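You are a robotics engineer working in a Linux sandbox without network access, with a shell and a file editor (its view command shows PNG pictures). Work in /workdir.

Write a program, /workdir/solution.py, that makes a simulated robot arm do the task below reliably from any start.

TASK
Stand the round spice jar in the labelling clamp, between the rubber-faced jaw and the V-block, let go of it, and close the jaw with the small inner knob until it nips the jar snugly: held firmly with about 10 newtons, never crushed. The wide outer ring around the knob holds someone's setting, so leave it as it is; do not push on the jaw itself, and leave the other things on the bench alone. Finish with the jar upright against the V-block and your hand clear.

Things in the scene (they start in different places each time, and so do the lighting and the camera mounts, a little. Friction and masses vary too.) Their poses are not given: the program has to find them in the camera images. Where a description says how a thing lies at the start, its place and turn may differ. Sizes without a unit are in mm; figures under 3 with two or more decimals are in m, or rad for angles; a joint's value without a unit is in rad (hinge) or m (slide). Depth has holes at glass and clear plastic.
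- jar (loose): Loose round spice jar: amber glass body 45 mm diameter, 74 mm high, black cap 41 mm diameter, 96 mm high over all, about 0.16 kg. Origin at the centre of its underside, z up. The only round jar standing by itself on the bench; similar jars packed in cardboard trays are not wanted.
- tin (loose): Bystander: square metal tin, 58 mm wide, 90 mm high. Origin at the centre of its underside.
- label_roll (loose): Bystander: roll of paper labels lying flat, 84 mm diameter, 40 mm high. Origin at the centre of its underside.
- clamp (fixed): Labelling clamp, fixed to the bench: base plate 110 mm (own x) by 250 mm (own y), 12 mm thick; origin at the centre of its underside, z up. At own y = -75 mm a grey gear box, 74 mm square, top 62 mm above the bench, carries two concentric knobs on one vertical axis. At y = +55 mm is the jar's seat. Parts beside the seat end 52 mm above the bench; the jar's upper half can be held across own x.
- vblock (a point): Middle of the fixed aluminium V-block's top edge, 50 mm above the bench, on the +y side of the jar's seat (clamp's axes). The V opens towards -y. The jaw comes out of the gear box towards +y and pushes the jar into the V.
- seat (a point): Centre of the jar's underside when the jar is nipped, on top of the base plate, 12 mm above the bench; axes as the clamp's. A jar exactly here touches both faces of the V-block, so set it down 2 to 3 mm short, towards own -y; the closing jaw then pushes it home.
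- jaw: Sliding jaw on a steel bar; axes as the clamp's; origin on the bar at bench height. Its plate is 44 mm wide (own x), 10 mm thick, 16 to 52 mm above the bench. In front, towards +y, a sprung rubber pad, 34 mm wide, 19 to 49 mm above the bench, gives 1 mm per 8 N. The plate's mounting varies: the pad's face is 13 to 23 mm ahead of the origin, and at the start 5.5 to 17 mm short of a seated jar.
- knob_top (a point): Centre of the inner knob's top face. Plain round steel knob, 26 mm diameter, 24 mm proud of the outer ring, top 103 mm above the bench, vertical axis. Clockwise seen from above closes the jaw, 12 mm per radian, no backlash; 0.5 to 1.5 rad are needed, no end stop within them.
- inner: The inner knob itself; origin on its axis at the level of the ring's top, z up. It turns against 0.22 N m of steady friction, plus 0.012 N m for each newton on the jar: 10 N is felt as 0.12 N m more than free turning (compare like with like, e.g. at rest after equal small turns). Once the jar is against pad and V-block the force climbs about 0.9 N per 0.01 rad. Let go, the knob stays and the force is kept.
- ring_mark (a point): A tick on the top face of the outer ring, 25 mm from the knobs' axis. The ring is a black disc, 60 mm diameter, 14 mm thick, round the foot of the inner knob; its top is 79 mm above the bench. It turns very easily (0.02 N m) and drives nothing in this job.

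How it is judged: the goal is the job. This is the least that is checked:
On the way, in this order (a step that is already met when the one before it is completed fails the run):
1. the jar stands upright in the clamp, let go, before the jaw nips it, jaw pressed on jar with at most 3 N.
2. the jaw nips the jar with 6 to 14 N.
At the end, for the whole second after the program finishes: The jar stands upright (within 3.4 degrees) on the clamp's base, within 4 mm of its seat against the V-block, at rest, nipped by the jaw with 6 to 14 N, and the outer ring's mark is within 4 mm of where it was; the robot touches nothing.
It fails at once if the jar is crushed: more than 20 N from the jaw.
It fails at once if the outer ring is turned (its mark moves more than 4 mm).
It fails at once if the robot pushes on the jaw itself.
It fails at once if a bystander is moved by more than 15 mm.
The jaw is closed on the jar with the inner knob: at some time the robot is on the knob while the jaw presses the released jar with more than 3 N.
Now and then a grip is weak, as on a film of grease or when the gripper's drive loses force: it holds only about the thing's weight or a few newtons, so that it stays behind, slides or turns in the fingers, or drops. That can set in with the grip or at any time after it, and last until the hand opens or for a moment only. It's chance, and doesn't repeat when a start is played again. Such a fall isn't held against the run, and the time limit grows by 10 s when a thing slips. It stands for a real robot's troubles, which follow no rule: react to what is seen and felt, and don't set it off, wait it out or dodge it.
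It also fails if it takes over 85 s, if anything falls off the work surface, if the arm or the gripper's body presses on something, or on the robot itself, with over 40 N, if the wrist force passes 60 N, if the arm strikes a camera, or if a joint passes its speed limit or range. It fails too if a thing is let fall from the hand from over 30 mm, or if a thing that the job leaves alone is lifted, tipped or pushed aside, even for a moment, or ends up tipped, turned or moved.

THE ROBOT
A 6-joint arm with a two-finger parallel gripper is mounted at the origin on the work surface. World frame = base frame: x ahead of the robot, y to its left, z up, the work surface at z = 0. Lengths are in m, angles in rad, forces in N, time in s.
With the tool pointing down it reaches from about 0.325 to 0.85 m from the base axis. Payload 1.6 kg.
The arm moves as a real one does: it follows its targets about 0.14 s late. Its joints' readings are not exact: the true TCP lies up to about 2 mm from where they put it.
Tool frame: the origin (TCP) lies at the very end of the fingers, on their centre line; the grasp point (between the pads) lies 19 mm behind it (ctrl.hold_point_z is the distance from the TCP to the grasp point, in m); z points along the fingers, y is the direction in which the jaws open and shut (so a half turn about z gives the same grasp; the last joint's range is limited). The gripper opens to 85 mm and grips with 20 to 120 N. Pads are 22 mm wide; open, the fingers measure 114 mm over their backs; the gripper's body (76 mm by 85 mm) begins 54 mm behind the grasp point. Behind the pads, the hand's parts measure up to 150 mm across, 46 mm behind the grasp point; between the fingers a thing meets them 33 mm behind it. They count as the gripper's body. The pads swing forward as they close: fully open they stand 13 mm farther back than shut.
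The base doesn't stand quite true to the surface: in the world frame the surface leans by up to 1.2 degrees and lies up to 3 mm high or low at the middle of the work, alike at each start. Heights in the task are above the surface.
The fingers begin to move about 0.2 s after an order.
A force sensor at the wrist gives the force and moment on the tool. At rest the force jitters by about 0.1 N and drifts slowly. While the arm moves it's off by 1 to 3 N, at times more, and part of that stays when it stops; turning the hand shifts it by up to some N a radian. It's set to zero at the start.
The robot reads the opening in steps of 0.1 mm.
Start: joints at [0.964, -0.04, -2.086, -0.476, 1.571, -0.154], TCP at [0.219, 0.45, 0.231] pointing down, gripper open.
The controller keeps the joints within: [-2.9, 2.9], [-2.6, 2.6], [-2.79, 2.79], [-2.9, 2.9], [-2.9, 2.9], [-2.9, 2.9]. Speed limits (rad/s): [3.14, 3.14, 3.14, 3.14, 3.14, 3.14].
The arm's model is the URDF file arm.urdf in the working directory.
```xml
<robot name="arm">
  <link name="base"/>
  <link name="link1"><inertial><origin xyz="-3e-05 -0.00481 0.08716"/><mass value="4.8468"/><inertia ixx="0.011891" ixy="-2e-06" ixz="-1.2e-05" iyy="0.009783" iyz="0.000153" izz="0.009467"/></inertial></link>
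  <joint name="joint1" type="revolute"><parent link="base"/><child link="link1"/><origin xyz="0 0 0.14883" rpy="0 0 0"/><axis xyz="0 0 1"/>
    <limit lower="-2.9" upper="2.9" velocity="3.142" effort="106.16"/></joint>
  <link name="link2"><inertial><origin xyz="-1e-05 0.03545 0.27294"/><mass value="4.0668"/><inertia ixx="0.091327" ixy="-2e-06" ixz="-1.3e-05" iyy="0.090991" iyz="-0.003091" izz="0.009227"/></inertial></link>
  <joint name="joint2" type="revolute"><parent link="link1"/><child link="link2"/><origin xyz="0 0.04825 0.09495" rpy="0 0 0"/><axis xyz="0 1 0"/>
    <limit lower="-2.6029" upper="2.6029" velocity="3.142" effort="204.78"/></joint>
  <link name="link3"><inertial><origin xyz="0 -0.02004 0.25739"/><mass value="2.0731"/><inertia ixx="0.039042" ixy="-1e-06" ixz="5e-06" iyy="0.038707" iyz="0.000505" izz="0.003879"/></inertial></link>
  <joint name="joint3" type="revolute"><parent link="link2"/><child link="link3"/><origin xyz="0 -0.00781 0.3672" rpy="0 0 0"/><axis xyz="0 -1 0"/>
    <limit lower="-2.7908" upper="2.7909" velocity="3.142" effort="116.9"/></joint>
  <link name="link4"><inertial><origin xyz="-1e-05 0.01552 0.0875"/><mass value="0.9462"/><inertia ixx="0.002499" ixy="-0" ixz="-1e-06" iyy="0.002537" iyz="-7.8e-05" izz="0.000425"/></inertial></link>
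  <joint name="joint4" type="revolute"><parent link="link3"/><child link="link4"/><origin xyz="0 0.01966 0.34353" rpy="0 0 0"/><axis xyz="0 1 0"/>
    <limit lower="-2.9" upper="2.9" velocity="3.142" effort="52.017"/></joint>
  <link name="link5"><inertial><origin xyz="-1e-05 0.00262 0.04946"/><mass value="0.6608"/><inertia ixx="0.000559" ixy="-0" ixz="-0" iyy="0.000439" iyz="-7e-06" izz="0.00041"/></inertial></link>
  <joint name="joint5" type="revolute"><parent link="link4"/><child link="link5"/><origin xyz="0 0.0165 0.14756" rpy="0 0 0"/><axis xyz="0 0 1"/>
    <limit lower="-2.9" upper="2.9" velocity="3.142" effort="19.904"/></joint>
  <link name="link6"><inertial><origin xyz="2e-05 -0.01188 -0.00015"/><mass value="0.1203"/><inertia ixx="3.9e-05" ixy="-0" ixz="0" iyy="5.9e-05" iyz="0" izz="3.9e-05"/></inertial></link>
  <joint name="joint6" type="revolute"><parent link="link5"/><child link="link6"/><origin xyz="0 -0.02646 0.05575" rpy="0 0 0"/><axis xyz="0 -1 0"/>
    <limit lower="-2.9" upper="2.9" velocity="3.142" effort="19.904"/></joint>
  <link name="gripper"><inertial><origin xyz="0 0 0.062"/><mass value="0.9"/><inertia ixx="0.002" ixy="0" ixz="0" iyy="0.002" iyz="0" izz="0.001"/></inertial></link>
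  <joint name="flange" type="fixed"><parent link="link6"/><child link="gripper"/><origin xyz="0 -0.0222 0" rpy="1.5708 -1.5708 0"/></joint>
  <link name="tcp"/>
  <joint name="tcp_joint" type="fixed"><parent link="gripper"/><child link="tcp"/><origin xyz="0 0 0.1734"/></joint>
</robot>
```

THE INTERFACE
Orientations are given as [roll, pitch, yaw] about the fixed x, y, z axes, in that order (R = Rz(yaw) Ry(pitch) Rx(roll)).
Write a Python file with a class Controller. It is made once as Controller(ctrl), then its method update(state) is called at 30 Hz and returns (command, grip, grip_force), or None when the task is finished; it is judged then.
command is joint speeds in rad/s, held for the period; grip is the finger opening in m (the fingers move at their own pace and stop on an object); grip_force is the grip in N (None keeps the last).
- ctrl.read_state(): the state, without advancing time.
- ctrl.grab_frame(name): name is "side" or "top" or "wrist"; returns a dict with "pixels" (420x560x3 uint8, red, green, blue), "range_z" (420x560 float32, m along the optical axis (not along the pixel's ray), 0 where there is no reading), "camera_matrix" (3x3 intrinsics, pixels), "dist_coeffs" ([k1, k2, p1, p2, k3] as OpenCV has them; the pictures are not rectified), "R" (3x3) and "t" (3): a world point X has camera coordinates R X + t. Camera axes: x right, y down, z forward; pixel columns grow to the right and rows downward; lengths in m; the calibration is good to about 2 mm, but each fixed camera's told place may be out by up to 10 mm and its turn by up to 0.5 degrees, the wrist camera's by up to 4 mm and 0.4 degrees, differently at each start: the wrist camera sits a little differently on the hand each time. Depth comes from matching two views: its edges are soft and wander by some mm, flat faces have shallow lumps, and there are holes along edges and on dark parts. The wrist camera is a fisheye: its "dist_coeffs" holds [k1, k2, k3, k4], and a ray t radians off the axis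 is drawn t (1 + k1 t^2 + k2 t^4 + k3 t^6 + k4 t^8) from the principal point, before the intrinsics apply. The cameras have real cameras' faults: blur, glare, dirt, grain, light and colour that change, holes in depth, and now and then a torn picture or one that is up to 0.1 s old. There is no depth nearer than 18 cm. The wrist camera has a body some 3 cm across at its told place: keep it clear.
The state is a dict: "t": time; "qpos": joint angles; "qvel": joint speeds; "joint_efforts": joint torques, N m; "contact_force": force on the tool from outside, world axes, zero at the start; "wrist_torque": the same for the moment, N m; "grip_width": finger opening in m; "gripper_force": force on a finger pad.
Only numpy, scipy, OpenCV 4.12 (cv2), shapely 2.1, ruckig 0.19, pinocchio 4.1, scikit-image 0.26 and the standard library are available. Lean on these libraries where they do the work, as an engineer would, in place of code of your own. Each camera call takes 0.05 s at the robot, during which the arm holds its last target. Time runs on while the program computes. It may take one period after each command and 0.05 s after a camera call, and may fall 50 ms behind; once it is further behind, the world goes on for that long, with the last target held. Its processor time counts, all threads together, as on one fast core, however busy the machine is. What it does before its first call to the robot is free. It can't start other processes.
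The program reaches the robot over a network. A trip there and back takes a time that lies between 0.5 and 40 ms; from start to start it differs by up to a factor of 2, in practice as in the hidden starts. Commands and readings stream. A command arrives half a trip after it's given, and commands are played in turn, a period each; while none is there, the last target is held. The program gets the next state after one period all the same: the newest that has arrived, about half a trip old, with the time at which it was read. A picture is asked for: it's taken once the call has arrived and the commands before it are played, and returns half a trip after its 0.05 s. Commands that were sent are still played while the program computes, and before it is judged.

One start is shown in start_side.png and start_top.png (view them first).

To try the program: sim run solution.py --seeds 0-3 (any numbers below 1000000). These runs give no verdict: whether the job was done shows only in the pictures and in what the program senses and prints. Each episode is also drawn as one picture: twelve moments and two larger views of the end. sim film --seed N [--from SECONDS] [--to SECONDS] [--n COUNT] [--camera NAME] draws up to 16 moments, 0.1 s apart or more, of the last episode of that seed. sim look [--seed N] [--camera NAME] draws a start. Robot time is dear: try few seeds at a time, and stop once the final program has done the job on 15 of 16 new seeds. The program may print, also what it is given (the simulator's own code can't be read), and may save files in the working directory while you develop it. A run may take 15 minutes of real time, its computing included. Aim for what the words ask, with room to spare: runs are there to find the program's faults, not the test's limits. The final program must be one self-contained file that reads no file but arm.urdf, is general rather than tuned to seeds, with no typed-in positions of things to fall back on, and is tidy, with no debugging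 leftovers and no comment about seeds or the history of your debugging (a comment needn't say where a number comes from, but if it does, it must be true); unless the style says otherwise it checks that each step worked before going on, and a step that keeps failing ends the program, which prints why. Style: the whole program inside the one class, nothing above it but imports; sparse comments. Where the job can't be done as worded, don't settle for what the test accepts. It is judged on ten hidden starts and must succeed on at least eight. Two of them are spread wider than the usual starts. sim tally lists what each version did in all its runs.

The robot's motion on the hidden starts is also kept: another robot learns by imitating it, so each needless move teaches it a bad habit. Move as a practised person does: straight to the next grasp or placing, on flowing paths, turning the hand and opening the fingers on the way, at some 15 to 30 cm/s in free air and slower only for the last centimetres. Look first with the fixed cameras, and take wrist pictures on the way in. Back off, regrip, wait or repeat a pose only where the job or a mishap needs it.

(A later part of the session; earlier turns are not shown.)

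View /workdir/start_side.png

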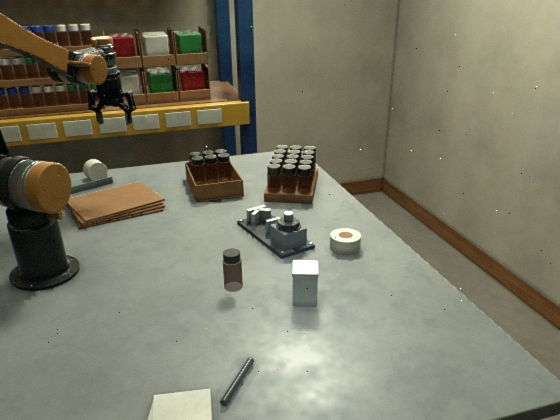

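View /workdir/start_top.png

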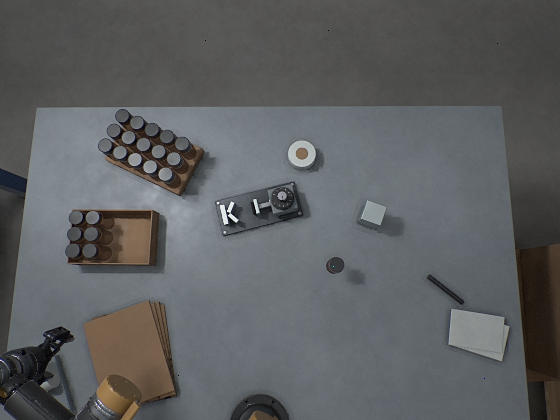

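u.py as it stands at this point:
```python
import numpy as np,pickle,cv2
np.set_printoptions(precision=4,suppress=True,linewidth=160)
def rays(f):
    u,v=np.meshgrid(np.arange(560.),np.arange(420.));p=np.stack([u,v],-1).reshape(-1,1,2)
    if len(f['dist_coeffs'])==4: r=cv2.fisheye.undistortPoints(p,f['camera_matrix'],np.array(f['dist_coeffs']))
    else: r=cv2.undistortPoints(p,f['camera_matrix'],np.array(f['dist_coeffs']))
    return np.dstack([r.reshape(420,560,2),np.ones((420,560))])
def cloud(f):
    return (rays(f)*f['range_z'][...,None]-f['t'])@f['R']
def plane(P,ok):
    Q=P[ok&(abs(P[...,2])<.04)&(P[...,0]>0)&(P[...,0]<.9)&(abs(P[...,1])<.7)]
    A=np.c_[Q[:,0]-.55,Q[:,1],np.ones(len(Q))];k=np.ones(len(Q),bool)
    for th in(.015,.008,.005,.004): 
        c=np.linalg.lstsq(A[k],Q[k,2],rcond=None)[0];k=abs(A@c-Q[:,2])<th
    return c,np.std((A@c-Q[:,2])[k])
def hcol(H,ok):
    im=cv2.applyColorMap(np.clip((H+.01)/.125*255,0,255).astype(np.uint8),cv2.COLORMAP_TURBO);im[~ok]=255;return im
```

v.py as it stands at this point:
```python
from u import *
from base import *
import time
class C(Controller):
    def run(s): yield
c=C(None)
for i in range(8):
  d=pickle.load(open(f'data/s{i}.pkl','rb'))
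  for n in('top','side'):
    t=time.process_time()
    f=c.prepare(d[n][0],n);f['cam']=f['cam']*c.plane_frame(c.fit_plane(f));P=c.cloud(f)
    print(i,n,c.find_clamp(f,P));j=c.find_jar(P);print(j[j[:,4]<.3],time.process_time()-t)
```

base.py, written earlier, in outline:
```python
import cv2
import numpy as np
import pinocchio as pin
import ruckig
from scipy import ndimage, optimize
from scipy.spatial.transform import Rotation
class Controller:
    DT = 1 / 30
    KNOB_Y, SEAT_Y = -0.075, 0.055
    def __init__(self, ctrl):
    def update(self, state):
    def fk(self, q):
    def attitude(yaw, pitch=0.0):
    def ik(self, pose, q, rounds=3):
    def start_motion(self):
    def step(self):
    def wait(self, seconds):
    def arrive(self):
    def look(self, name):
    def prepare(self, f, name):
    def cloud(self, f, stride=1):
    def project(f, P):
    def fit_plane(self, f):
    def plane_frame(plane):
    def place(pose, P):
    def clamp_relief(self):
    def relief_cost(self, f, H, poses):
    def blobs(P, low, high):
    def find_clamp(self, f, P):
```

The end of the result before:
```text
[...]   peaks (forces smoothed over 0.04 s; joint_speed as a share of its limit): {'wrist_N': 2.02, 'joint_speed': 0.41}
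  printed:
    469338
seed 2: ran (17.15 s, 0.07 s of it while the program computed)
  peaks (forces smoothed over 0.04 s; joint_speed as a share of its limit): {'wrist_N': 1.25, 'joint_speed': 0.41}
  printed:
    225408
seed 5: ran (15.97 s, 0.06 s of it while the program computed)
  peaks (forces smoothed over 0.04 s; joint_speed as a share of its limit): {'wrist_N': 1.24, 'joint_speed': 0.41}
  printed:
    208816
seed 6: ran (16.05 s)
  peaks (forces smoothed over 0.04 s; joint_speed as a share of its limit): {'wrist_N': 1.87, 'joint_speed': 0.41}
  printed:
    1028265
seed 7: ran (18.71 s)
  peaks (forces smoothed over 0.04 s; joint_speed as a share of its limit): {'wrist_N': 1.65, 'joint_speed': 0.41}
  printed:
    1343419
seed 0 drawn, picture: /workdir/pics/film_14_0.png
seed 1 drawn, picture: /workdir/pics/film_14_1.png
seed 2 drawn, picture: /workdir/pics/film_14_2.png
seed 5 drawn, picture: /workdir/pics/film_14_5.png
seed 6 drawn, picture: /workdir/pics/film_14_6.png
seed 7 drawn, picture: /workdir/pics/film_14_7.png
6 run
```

```bash
cd /workdir; for p in 0:742095 1:469338 2:225408 5:208816 6:1028265 7:1343419; do mv data/w${p#*:}.pkl data/w${p%:*}.pkl; done
cat > v.py <<'E'
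from u import *
D=[pickle.load(open(f'data/w{i}.pkl','rb')) for i in (0,1,2,5,6,7)]
cv2.imwrite('a.png',np.vstack([np.hstack([d['fr'][k][0]['pixels'][...,::-1] for k in (0,1,3,6)]) for d in D[:3]]+[np.hstack([hcol(cloud(f)[...,2],f['range_z']>0) for f in [D[2]['fr'][k][0] for k in (0,1,3,6)]])]))
o=[cv2.resize(d['fr'][6][0]['pixels'][130:330,200:360,::-1],None,fx=4,fy=4,interpolation=cv2.INTER_CUBIC) for d in D]
cv2.imwrite('b.png',np.vstack([np.hstack(o[:3]),np.hstack(o[3:])]))
for f,st,q in D[0]['fr']: print(st['qpos']-q,st['contact_force'],st['wrist_torque'])
E
python3 v.py
```

View /workdir/a.png

View /workdir/b.png

```text
[ 0.0016 -0.0004 -0.0004 -0.0025  0.0001 -0.0001] [-0.0693  0.2643 -0.1804] [-0.0007 -0.0013 -0.0063]
[ 0.0005 -0.0002 -0.0005 -0.0026  0.0004  0.    ] [-0.3165 -0.0474 -0.1481] [ 0.0019 -0.0005 -0.0041]
[ 0.0012 -0.0002  0.0003 -0.0023  0.0004 -0.    ] [ 0.1922  0.1805 -0.0248] [ 0.0047  0.0045 -0.0002]
[-0.0012  0.0002  0.0002 -0.0022 -0.0024 -0.0001] [-0.3911  0.07   -0.1706] [ 0.0175  0.0198 -0.0011]
[ 0.0011 -0.      0.0001 -0.0024  0.0002  0.0004] [ 0.4988 -0.7756  0.3136] [-0.0438 -0.0164 -0.0071]
[ 0.0012 -0.      0.0001 -0.0024  0.0004  0.    ] [-0.4131 -1.5824 -0.1129] [-0.057   0.0118 -0.0131]
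[ 0.0011 -0.0003 -0.0002 -0.0026  0.0006 -0.0003] [-0.134   0.1802  0.0293] [0.004  0.0004 0.0027]
```

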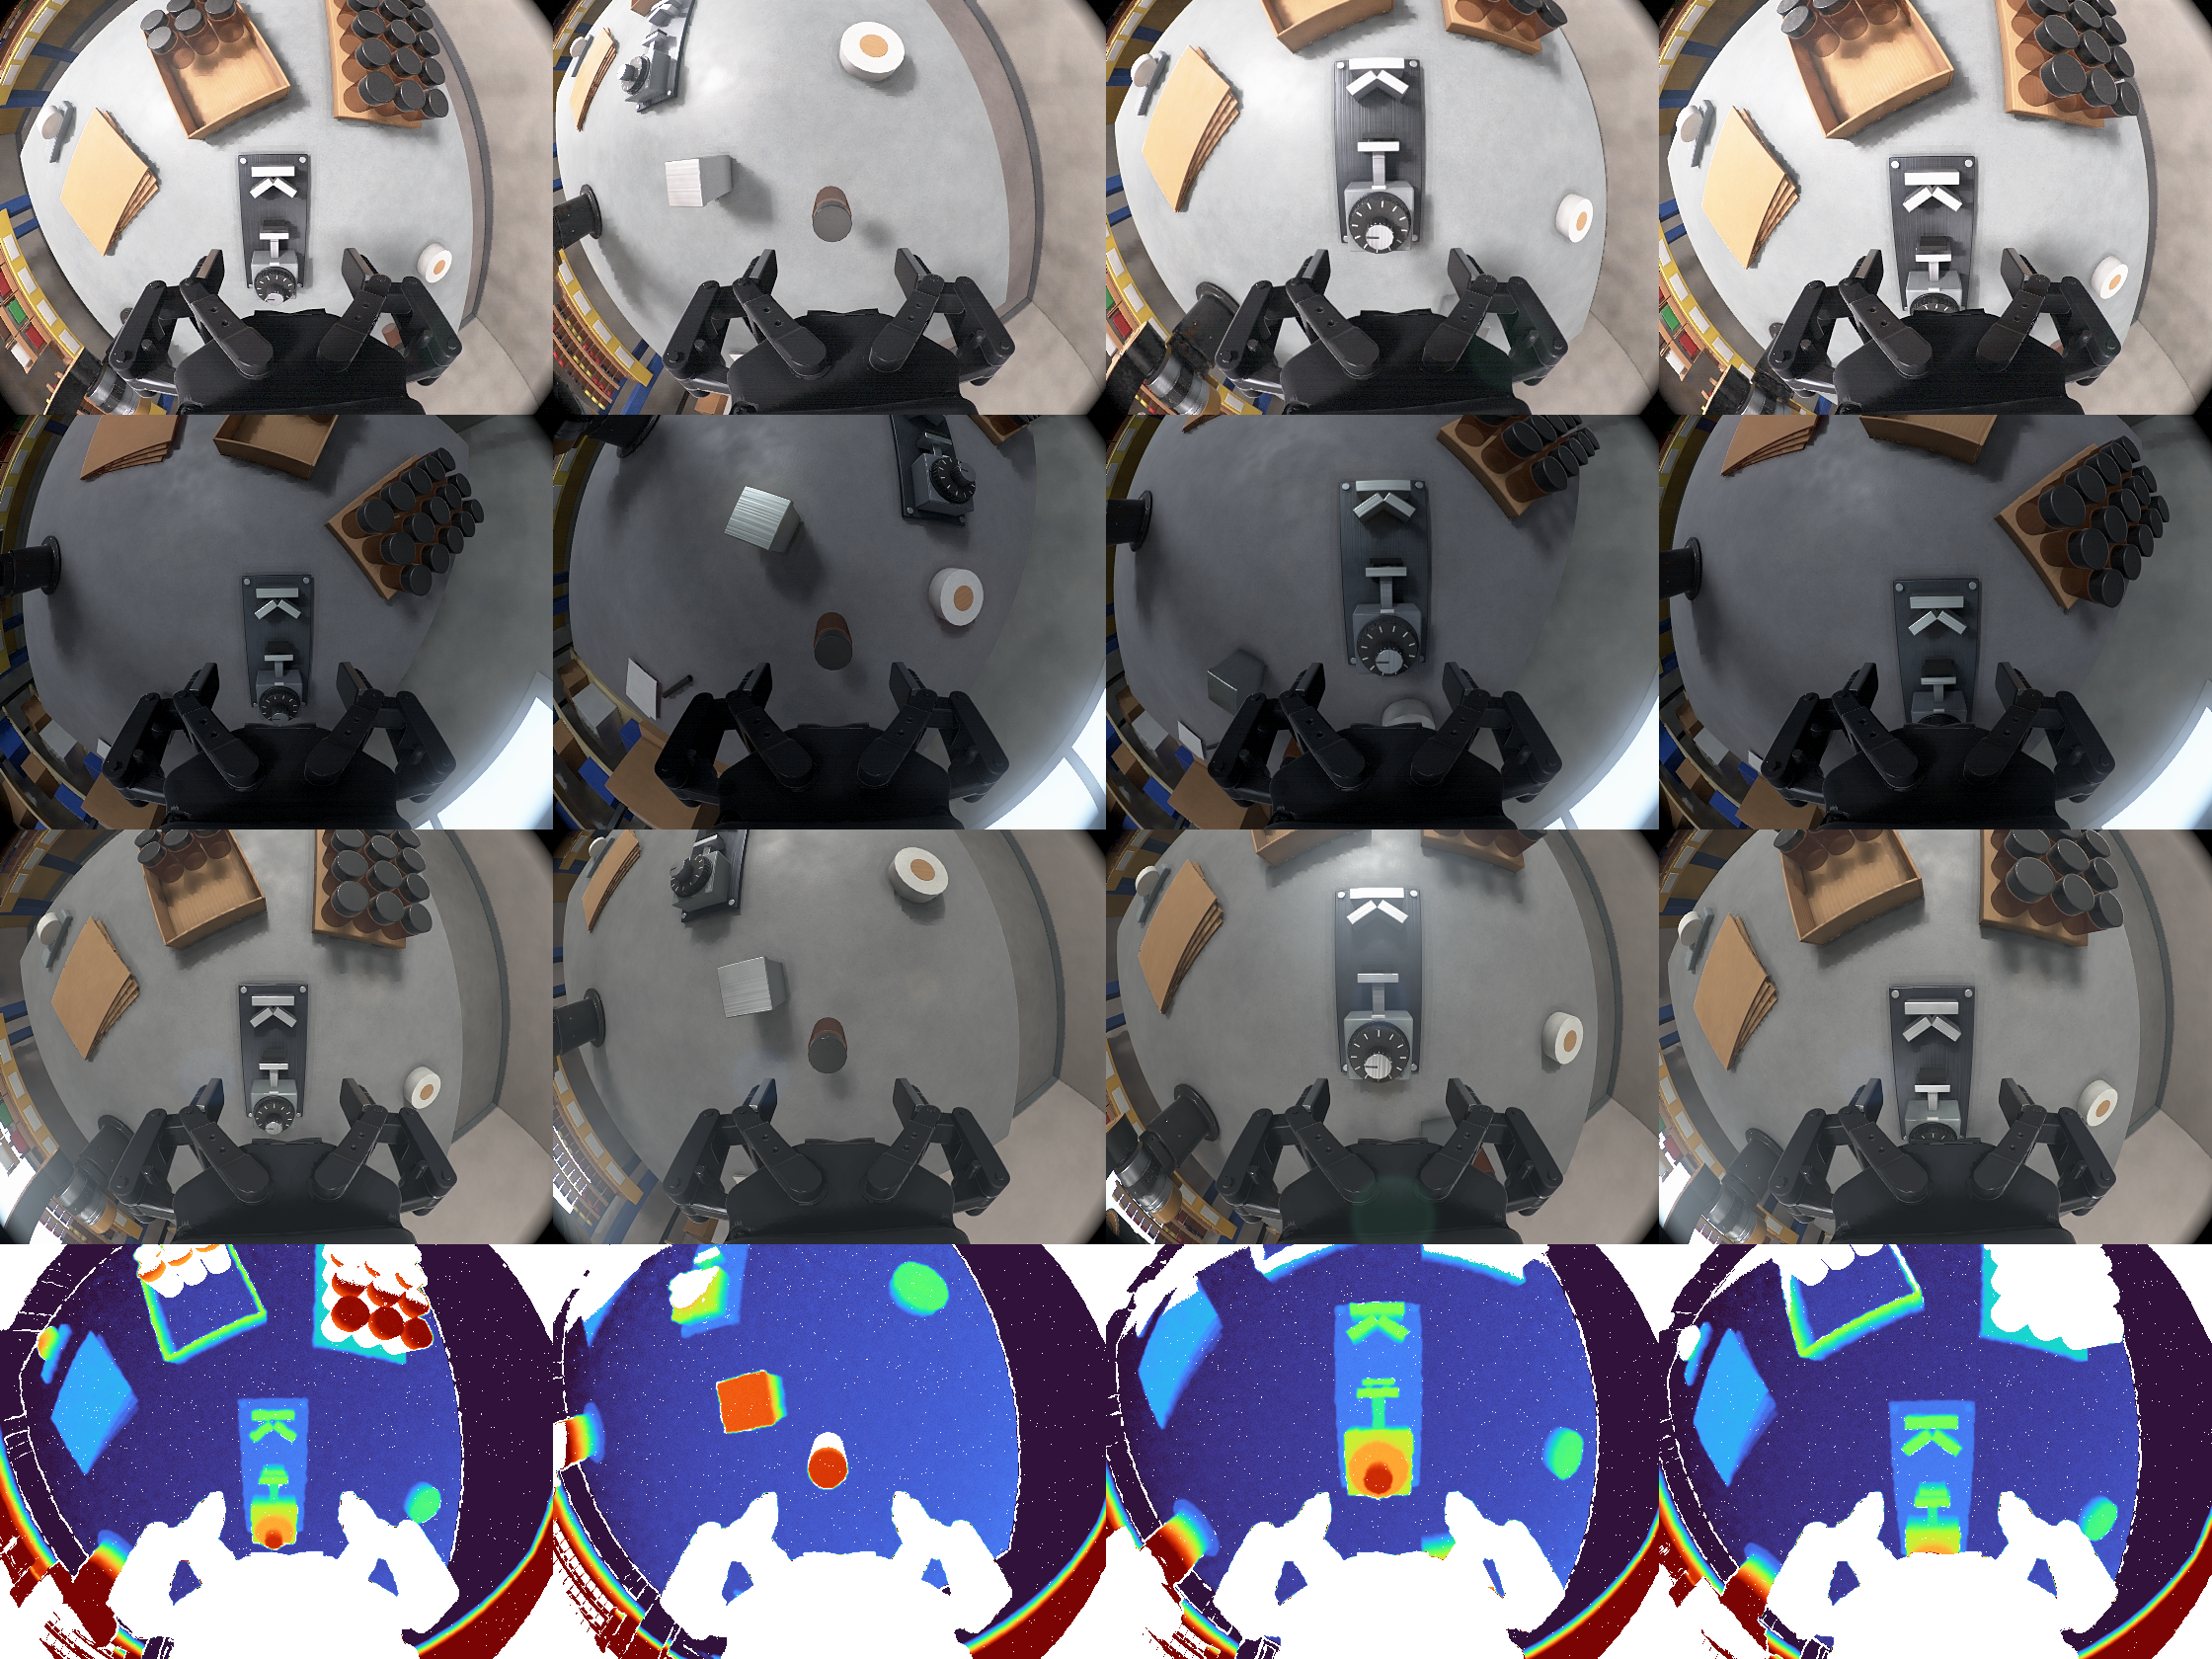

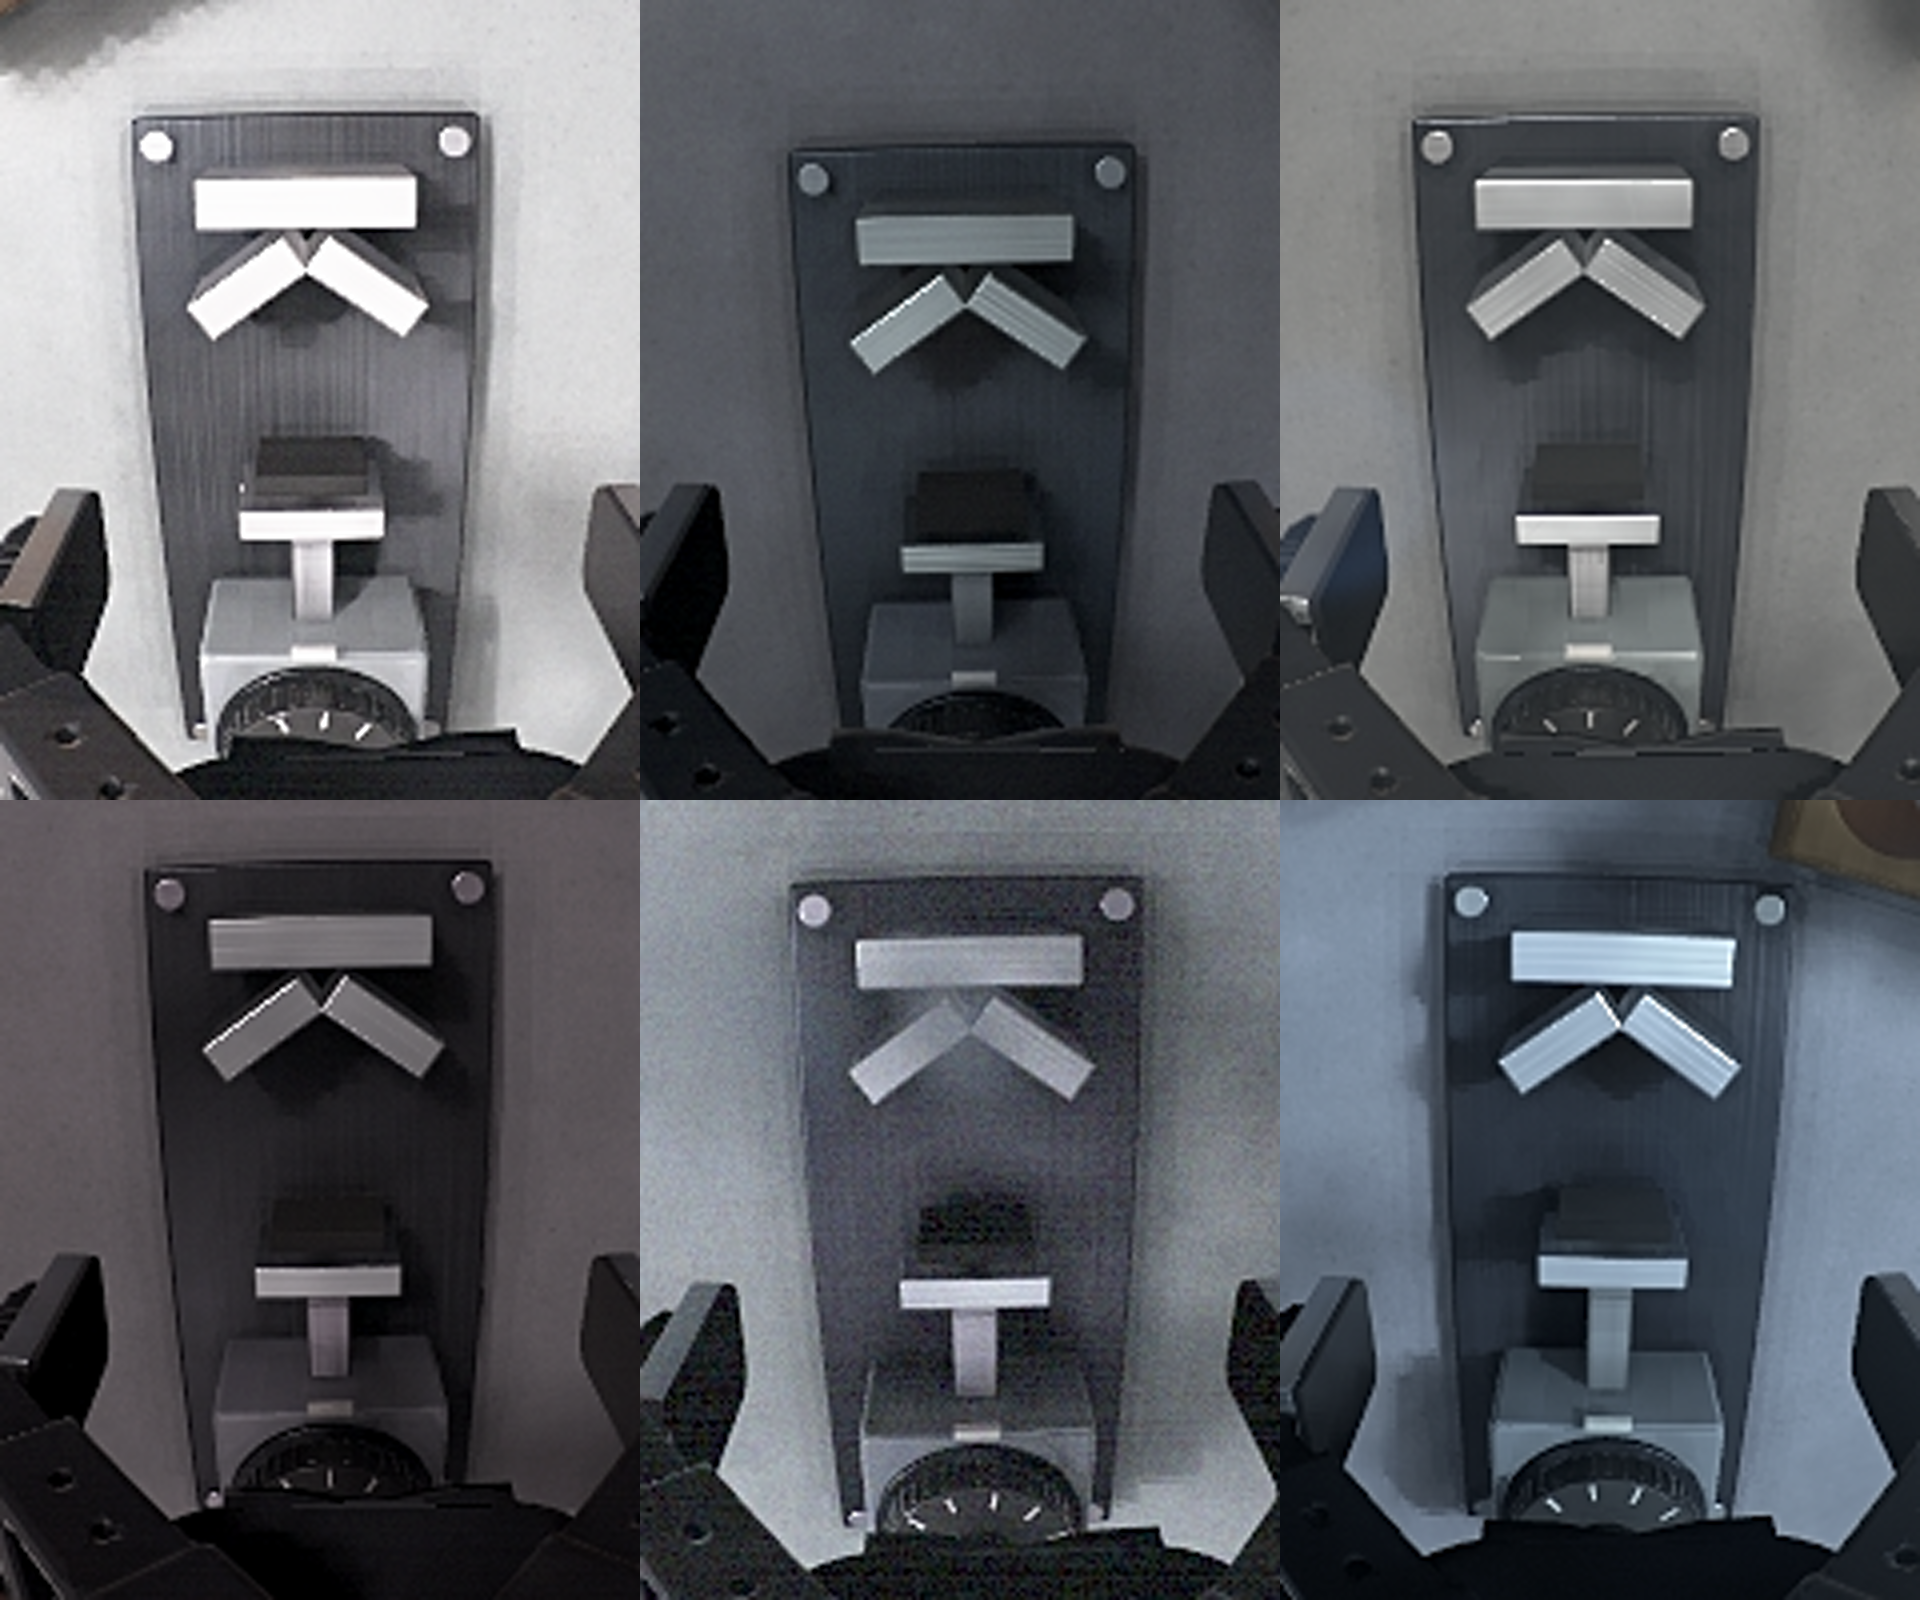

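```bash
cd /workdir; cat >> base.py <<'E'

    @staticmethod
    def outline(corners, step=0.002, closed=True):
        corners = np.asarray(corners, float)
        ends = zip(corners, np.roll(corners, -1, 0)) if closed else zip(corners, corners[1:])
        out = []
        for a, b in ends:
            length = np.linalg.norm(b - a)
            s = np.linspace(0.0015, length - 0.0015, max(2, round(length / step)))
            out.append(a + (s[:, None, None] + [[0], [1e-4]]) * (b - a) / length)
        return np.concatenate(out)

    @staticmethod
    def circle(radius, z, count, span=(0, 2 * np.pi)):
        a = np.linspace(*span, count, endpoint=False)[:, None] + [0, 1e-3]
        return np.stack([radius * np.cos(a), radius * np.sin(a), np.full_like(a, z)], -1)

    def fit_edges(self, f, model, x, reach):
        """Fit model(x), pairs of points along 3-D edges, to the picture's edges."""
        image = cv2.GaussianBlur(f["pixels"].astype(np.float32), (0, 0), 0.8)
        x = np.array(x, float)
        for width in reach:
            uv = self.project(f, model(x))
            along = uv[:, 1] - uv[:, 0]
            along /= np.linalg.norm(along, axis=1, keepdims=True)
            across = along[:, ::-1] * [1, -1]
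            J = np.stack([((self.project(f, model(x + 1e-4 * e)[:, 0]) - uv[:, 0]) * across).sum(1) / 1e-4 for e in np.eye(len(x))], 1)
            s = np.arange(-width - 0.5, width + 0.6, 0.25)
            grid = (uv[:, :1] + s[:, None] * across[:, None]).astype(np.float32)
            line = sum(cv2.remap(image, grid + np.float32(k * along[:, None]), None, cv2.INTER_CUBIC, borderMode=cv2.BORDER_REPLICATE) for k in (-0.7, 0.7)) / 2
            edge, s = np.linalg.norm(line[:, 4:] - line[:, :-4], axis=2), s[2:-2]
            peak = edge.max(1)
            k = edge.argmax(1)
            near = np.maximum(edge - 0.7 * peak[:, None], 0) * (np.abs(s - s[k, None]) <= 1) + 1e-12
            shift = near @ s / near.sum(1)
            weight = np.clip(peak / 8, 0, 1) ** 2 * (k > 0) * (k < len(s) - 1)
            dx = np.zeros(len(x))
            for scale in np.geomspace(width, 0.6, 8):
                w = weight / (1 + ((shift - J @ dx) / scale) ** 2) ** 2
                dx = np.linalg.solve(J.T @ (J * w[:, None]) + 1e-4 * np.diag((J * J).sum(0)), J.T @ (w * shift))
            x += dx
        self.dbg=(uv[:,0],across,shift - J @ dx,weight)
        return x, np.mean((np.abs(shift - J @ dx) < 0.8) & (weight > 0.1))
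E
cat > v.py <<'E'
from u import *
from base import *
class C(Controller):
    def run(s): yield
c=C(None)
o=[]
for i in (0,1,2,5,6,7):
  d=pickle.load(open(f'data/w{i}.pkl','rb'))
  for k in (0,3,4,5,6):
    f=c.prepare(d['fr'][k][0],'wrist');pl=c.fit_plane(f);f['cam']=f['cam']*c.plane_frame(pl);P=c.cloud(f);H=P[...,2].astype(np.float32)
    best=d['cl']
    for size in (0.006,0.003, 0.001):
        poses = best + np.mgrid[-2:3, -2:3, -2:3].reshape(3, -1).T * [size, size, 10 * size]
        best = poses[np.argmin(c.relief_cost(f, H, poses))]
    M=c.outline([[-.055,-.05,.012],[.055,-.05,.012],[.055,.2,.012],[-.055,.2,.012]],.004)
    M=np.concatenate([M,c.circle(.013,.103,30)])
    x,q=c.fit_edges(f,lambda x:c.place(x,M),best,(4,2,2))
    print(i,k,pl,(pl@[*x[:2],1]).round(4),best,x,round(q,2))
    if k==6:
      g=np.mgrid[.2:.08:-.0002,-.06:.06:.0002][:,:600,:600];G=np.dstack([g[1],g[0],g[0]*0+.05])
      im=cv2.remap(f['pixels'],c.project(f,c.place(x,G)).astype(np.float32),None,cv2.INTER_CUBIC)[...,::-1].copy()
      im[::50,::5]=(0,255,0);im[::5,::50]=(0,255,0);o.append(im)
cv2.imwrite('b.png',np.vstack([np.hstack(o[:3]),np.hstack(o[3:])]))
o=[]
for i in (0,2,7):
  d=pickle.load(open(f'data/w{i}.pkl','rb'));f,st,_=d['fr'][1];f=c.prepare(f,'wrist');f['cam']=f['cam']*c.fk(st['qpos']);print(f['cam'].inverse().translation)
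  im=cv2.resize(f['pixels'][235:325,170:390,::-1],None,fx=8,fy=8,interpolation=cv2.INTER_CUBIC)
  for s in(-1,1):
    M=c.outline(np.array([[.011,.05,-.013],[.011,.0427,-.013],[-.011,.0427,-.013],[-.011,.0427,-.05]])*[1,s,1],closed=False)
    for p in c.project(f,M[:,0]): cv2.circle(im,tuple(((p-[170,235]+.5)*8).astype(int)),2,(0,0,255),-1)
  o.append(im)
cv2.imwrite('a.png',np.vstack(o))
E
python3 v.py
```

View /workdir/b.png

View /workdir/a.png

```text
0 0 [-0.0027 -0.0048 -0.0002] -0.0017 [ 0.4564  0.0659 -0.4016] [ 0.4534  0.0621 -0.4259] 0.72
0 3 [-0.0021 -0.0053  0.0002] -0.0011 [ 0.4524  0.0619 -0.4416] [ 0.4534  0.0624 -0.4441] 0.52
0 4 [ 0.0049 -0.0014 -0.0033] -0.0011 [ 0.4504  0.0589 -0.4116] [ 0.451   0.0634 -0.4355] 0.48
0 5 [ 0.0093 -0.0093 -0.0048] -0.0012 [ 0.4534  0.0659 -0.4416] [ 0.4533  0.0664 -0.4496] 0.43
0 6 [-0.0025 -0.0039 -0.0004] -0.0017 [ 0.4524  0.0509 -0.4216] [ 0.4488  0.0502 -0.4245] 0.62
1 0 [ 0.0017 -0.0088 -0.0024] -0.001 [ 0.6906 -0.0282  0.4384] [ 0.6907 -0.0335  0.4145] 0.61
1 3 [ 0.0029 -0.0099 -0.0028] -0.0005 [ 0.6866 -0.0292  0.4284] [ 0.6902 -0.0352  0.413 ] 0.56
1 4 [ 0.002  -0.0062 -0.0022] -0.0005 [ 0.6916 -0.0332  0.4184] [ 0.6915 -0.0344  0.4067] 0.39
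1 5 [ 0.0054 -0.0058 -0.0045] -0.0005 [ 0.6936 -0.0312  0.3884] [ 0.6938 -0.0299  0.3968] 0.63
1 6 [ 0.002  -0.0091 -0.0025] -0.0008 [ 0.6906 -0.0332  0.3984] [ 0.6908 -0.0331  0.4147] 0.55
2 0 [ 0.0061 -0.0072 -0.0051] -0.0022 [ 0.4964  0.0172 -0.3416] [ 0.4937  0.0134 -0.3627] 0.78
2 3 [ 0.0069 -0.0081 -0.0049] -0.0016 [ 0.4934  0.0122 -0.3716] [ 0.4934  0.0132 -0.3619] 0.73
2 4 [ 0.0036 -0.0104 -0.0032] -0.0015 [ 0.4894  0.0102 -0.3516] [ 0.4895  0.011  -0.3582] 0.53
2 5 [ 0.0012 -0.0072 -0.002 ] -0.0015 [ 0.4924  0.0182 -0.3316] [ 0.4919  0.0182 -0.3465] 0.51
2 6 [ 0.0063 -0.0064 -0.0055] -0.0024 [ 0.4914  0.0022 -0.3616] [ 0.4909  0.0058 -0.3614] 0.66
5 0 [ 0.004  -0.0062 -0.0051] -0.0023 [ 0.6229 -0.058  -0.1916] [ 0.6238 -0.0574 -0.19  ] 0.81
5 3 [ 0.0048 -0.0073 -0.0051] -0.0016 [ 0.6239 -0.055  -0.1716] [ 0.6236 -0.0554 -0.1961] 0.62
5 4 [ 0.0052 -0.0082 -0.0054] -0.0016 [ 0.6239 -0.066  -0.1916] [ 0.6244 -0.0623 -0.1987] 0.48
5 5 [ 0.0042 -0.0085 -0.0048] -0.0016 [ 0.6179 -0.065  -0.1516] [ 0.6192 -0.0635 -0.1943] 0.58
5 6 [ 0.004  -0.006  -0.0053] -0.0025 [ 0.6209 -0.059  -0.2116] [ 0.6236 -0.0578 -0.1899] 0.7
6 0 [ 0.0009 -0.0083  0.0023] 0.0035 [ 0.6456 -0.0682 -0.1266] [ 0.6462 -0.0747 -0.1001] 0.72
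6 3 [ 0.0018 -0.0091  0.0018] 0.0037 [ 0.6456 -0.0722 -0.1266] [ 0.6451 -0.0731 -0.0993] 0.6
6 4 [ 0.0029 -0.0052  0.0014] 0.0037 [ 0.6456 -0.0802 -0.0866] [ 0.6439 -0.0759 -0.103 ] 0.62
6 5 [ 0.0073 -0.0066 -0.0015] 0.0037 [ 0.6426 -0.0752 -0.1066] [ 0.6421 -0.0757 -0.102 ] 0.8
6 6 [ 0.001  -0.0084  0.002 ] 0.0033 [ 0.6456 -0.0702 -0.1166] [ 0.6464 -0.075  -0.0979] 0.72
7 0 [ 0.003  -0.0102 -0.0016] -0.0006 [ 0.5566  0.0733 -0.2516] [ 0.5569  0.0681 -0.2329] 0.76
7 3 [ 0.0038 -0.0105 -0.002 ] -0.0006 [ 0.5556  0.0713 -0.2216] [ 0.5559  0.0696 -0.2231] 0.53
7 4 [-0.0002 -0.0077  0.0001] -0.0006 [ 0.5556  0.0653 -0.2216] [ 0.5566  0.0689 -0.2343] 0.64
7 5 [ 0.0036 -0.004  -0.0023] -0.0006 [ 0.5566  0.0663 -0.2616] [ 0.5564  0.0681 -0.2306] 0.69
7 6 [ 0.003  -0.0092 -0.0019] -0.0008 [ 0.5546  0.0673 -0.2616] [ 0.5567  0.0681 -0.2343] 0.77
[ 0.0752 -0.0044 -0.1423]
[ 0.0752 -0.0044 -0.1423]
[ 0.0752 -0.0044 -0.1423]
```

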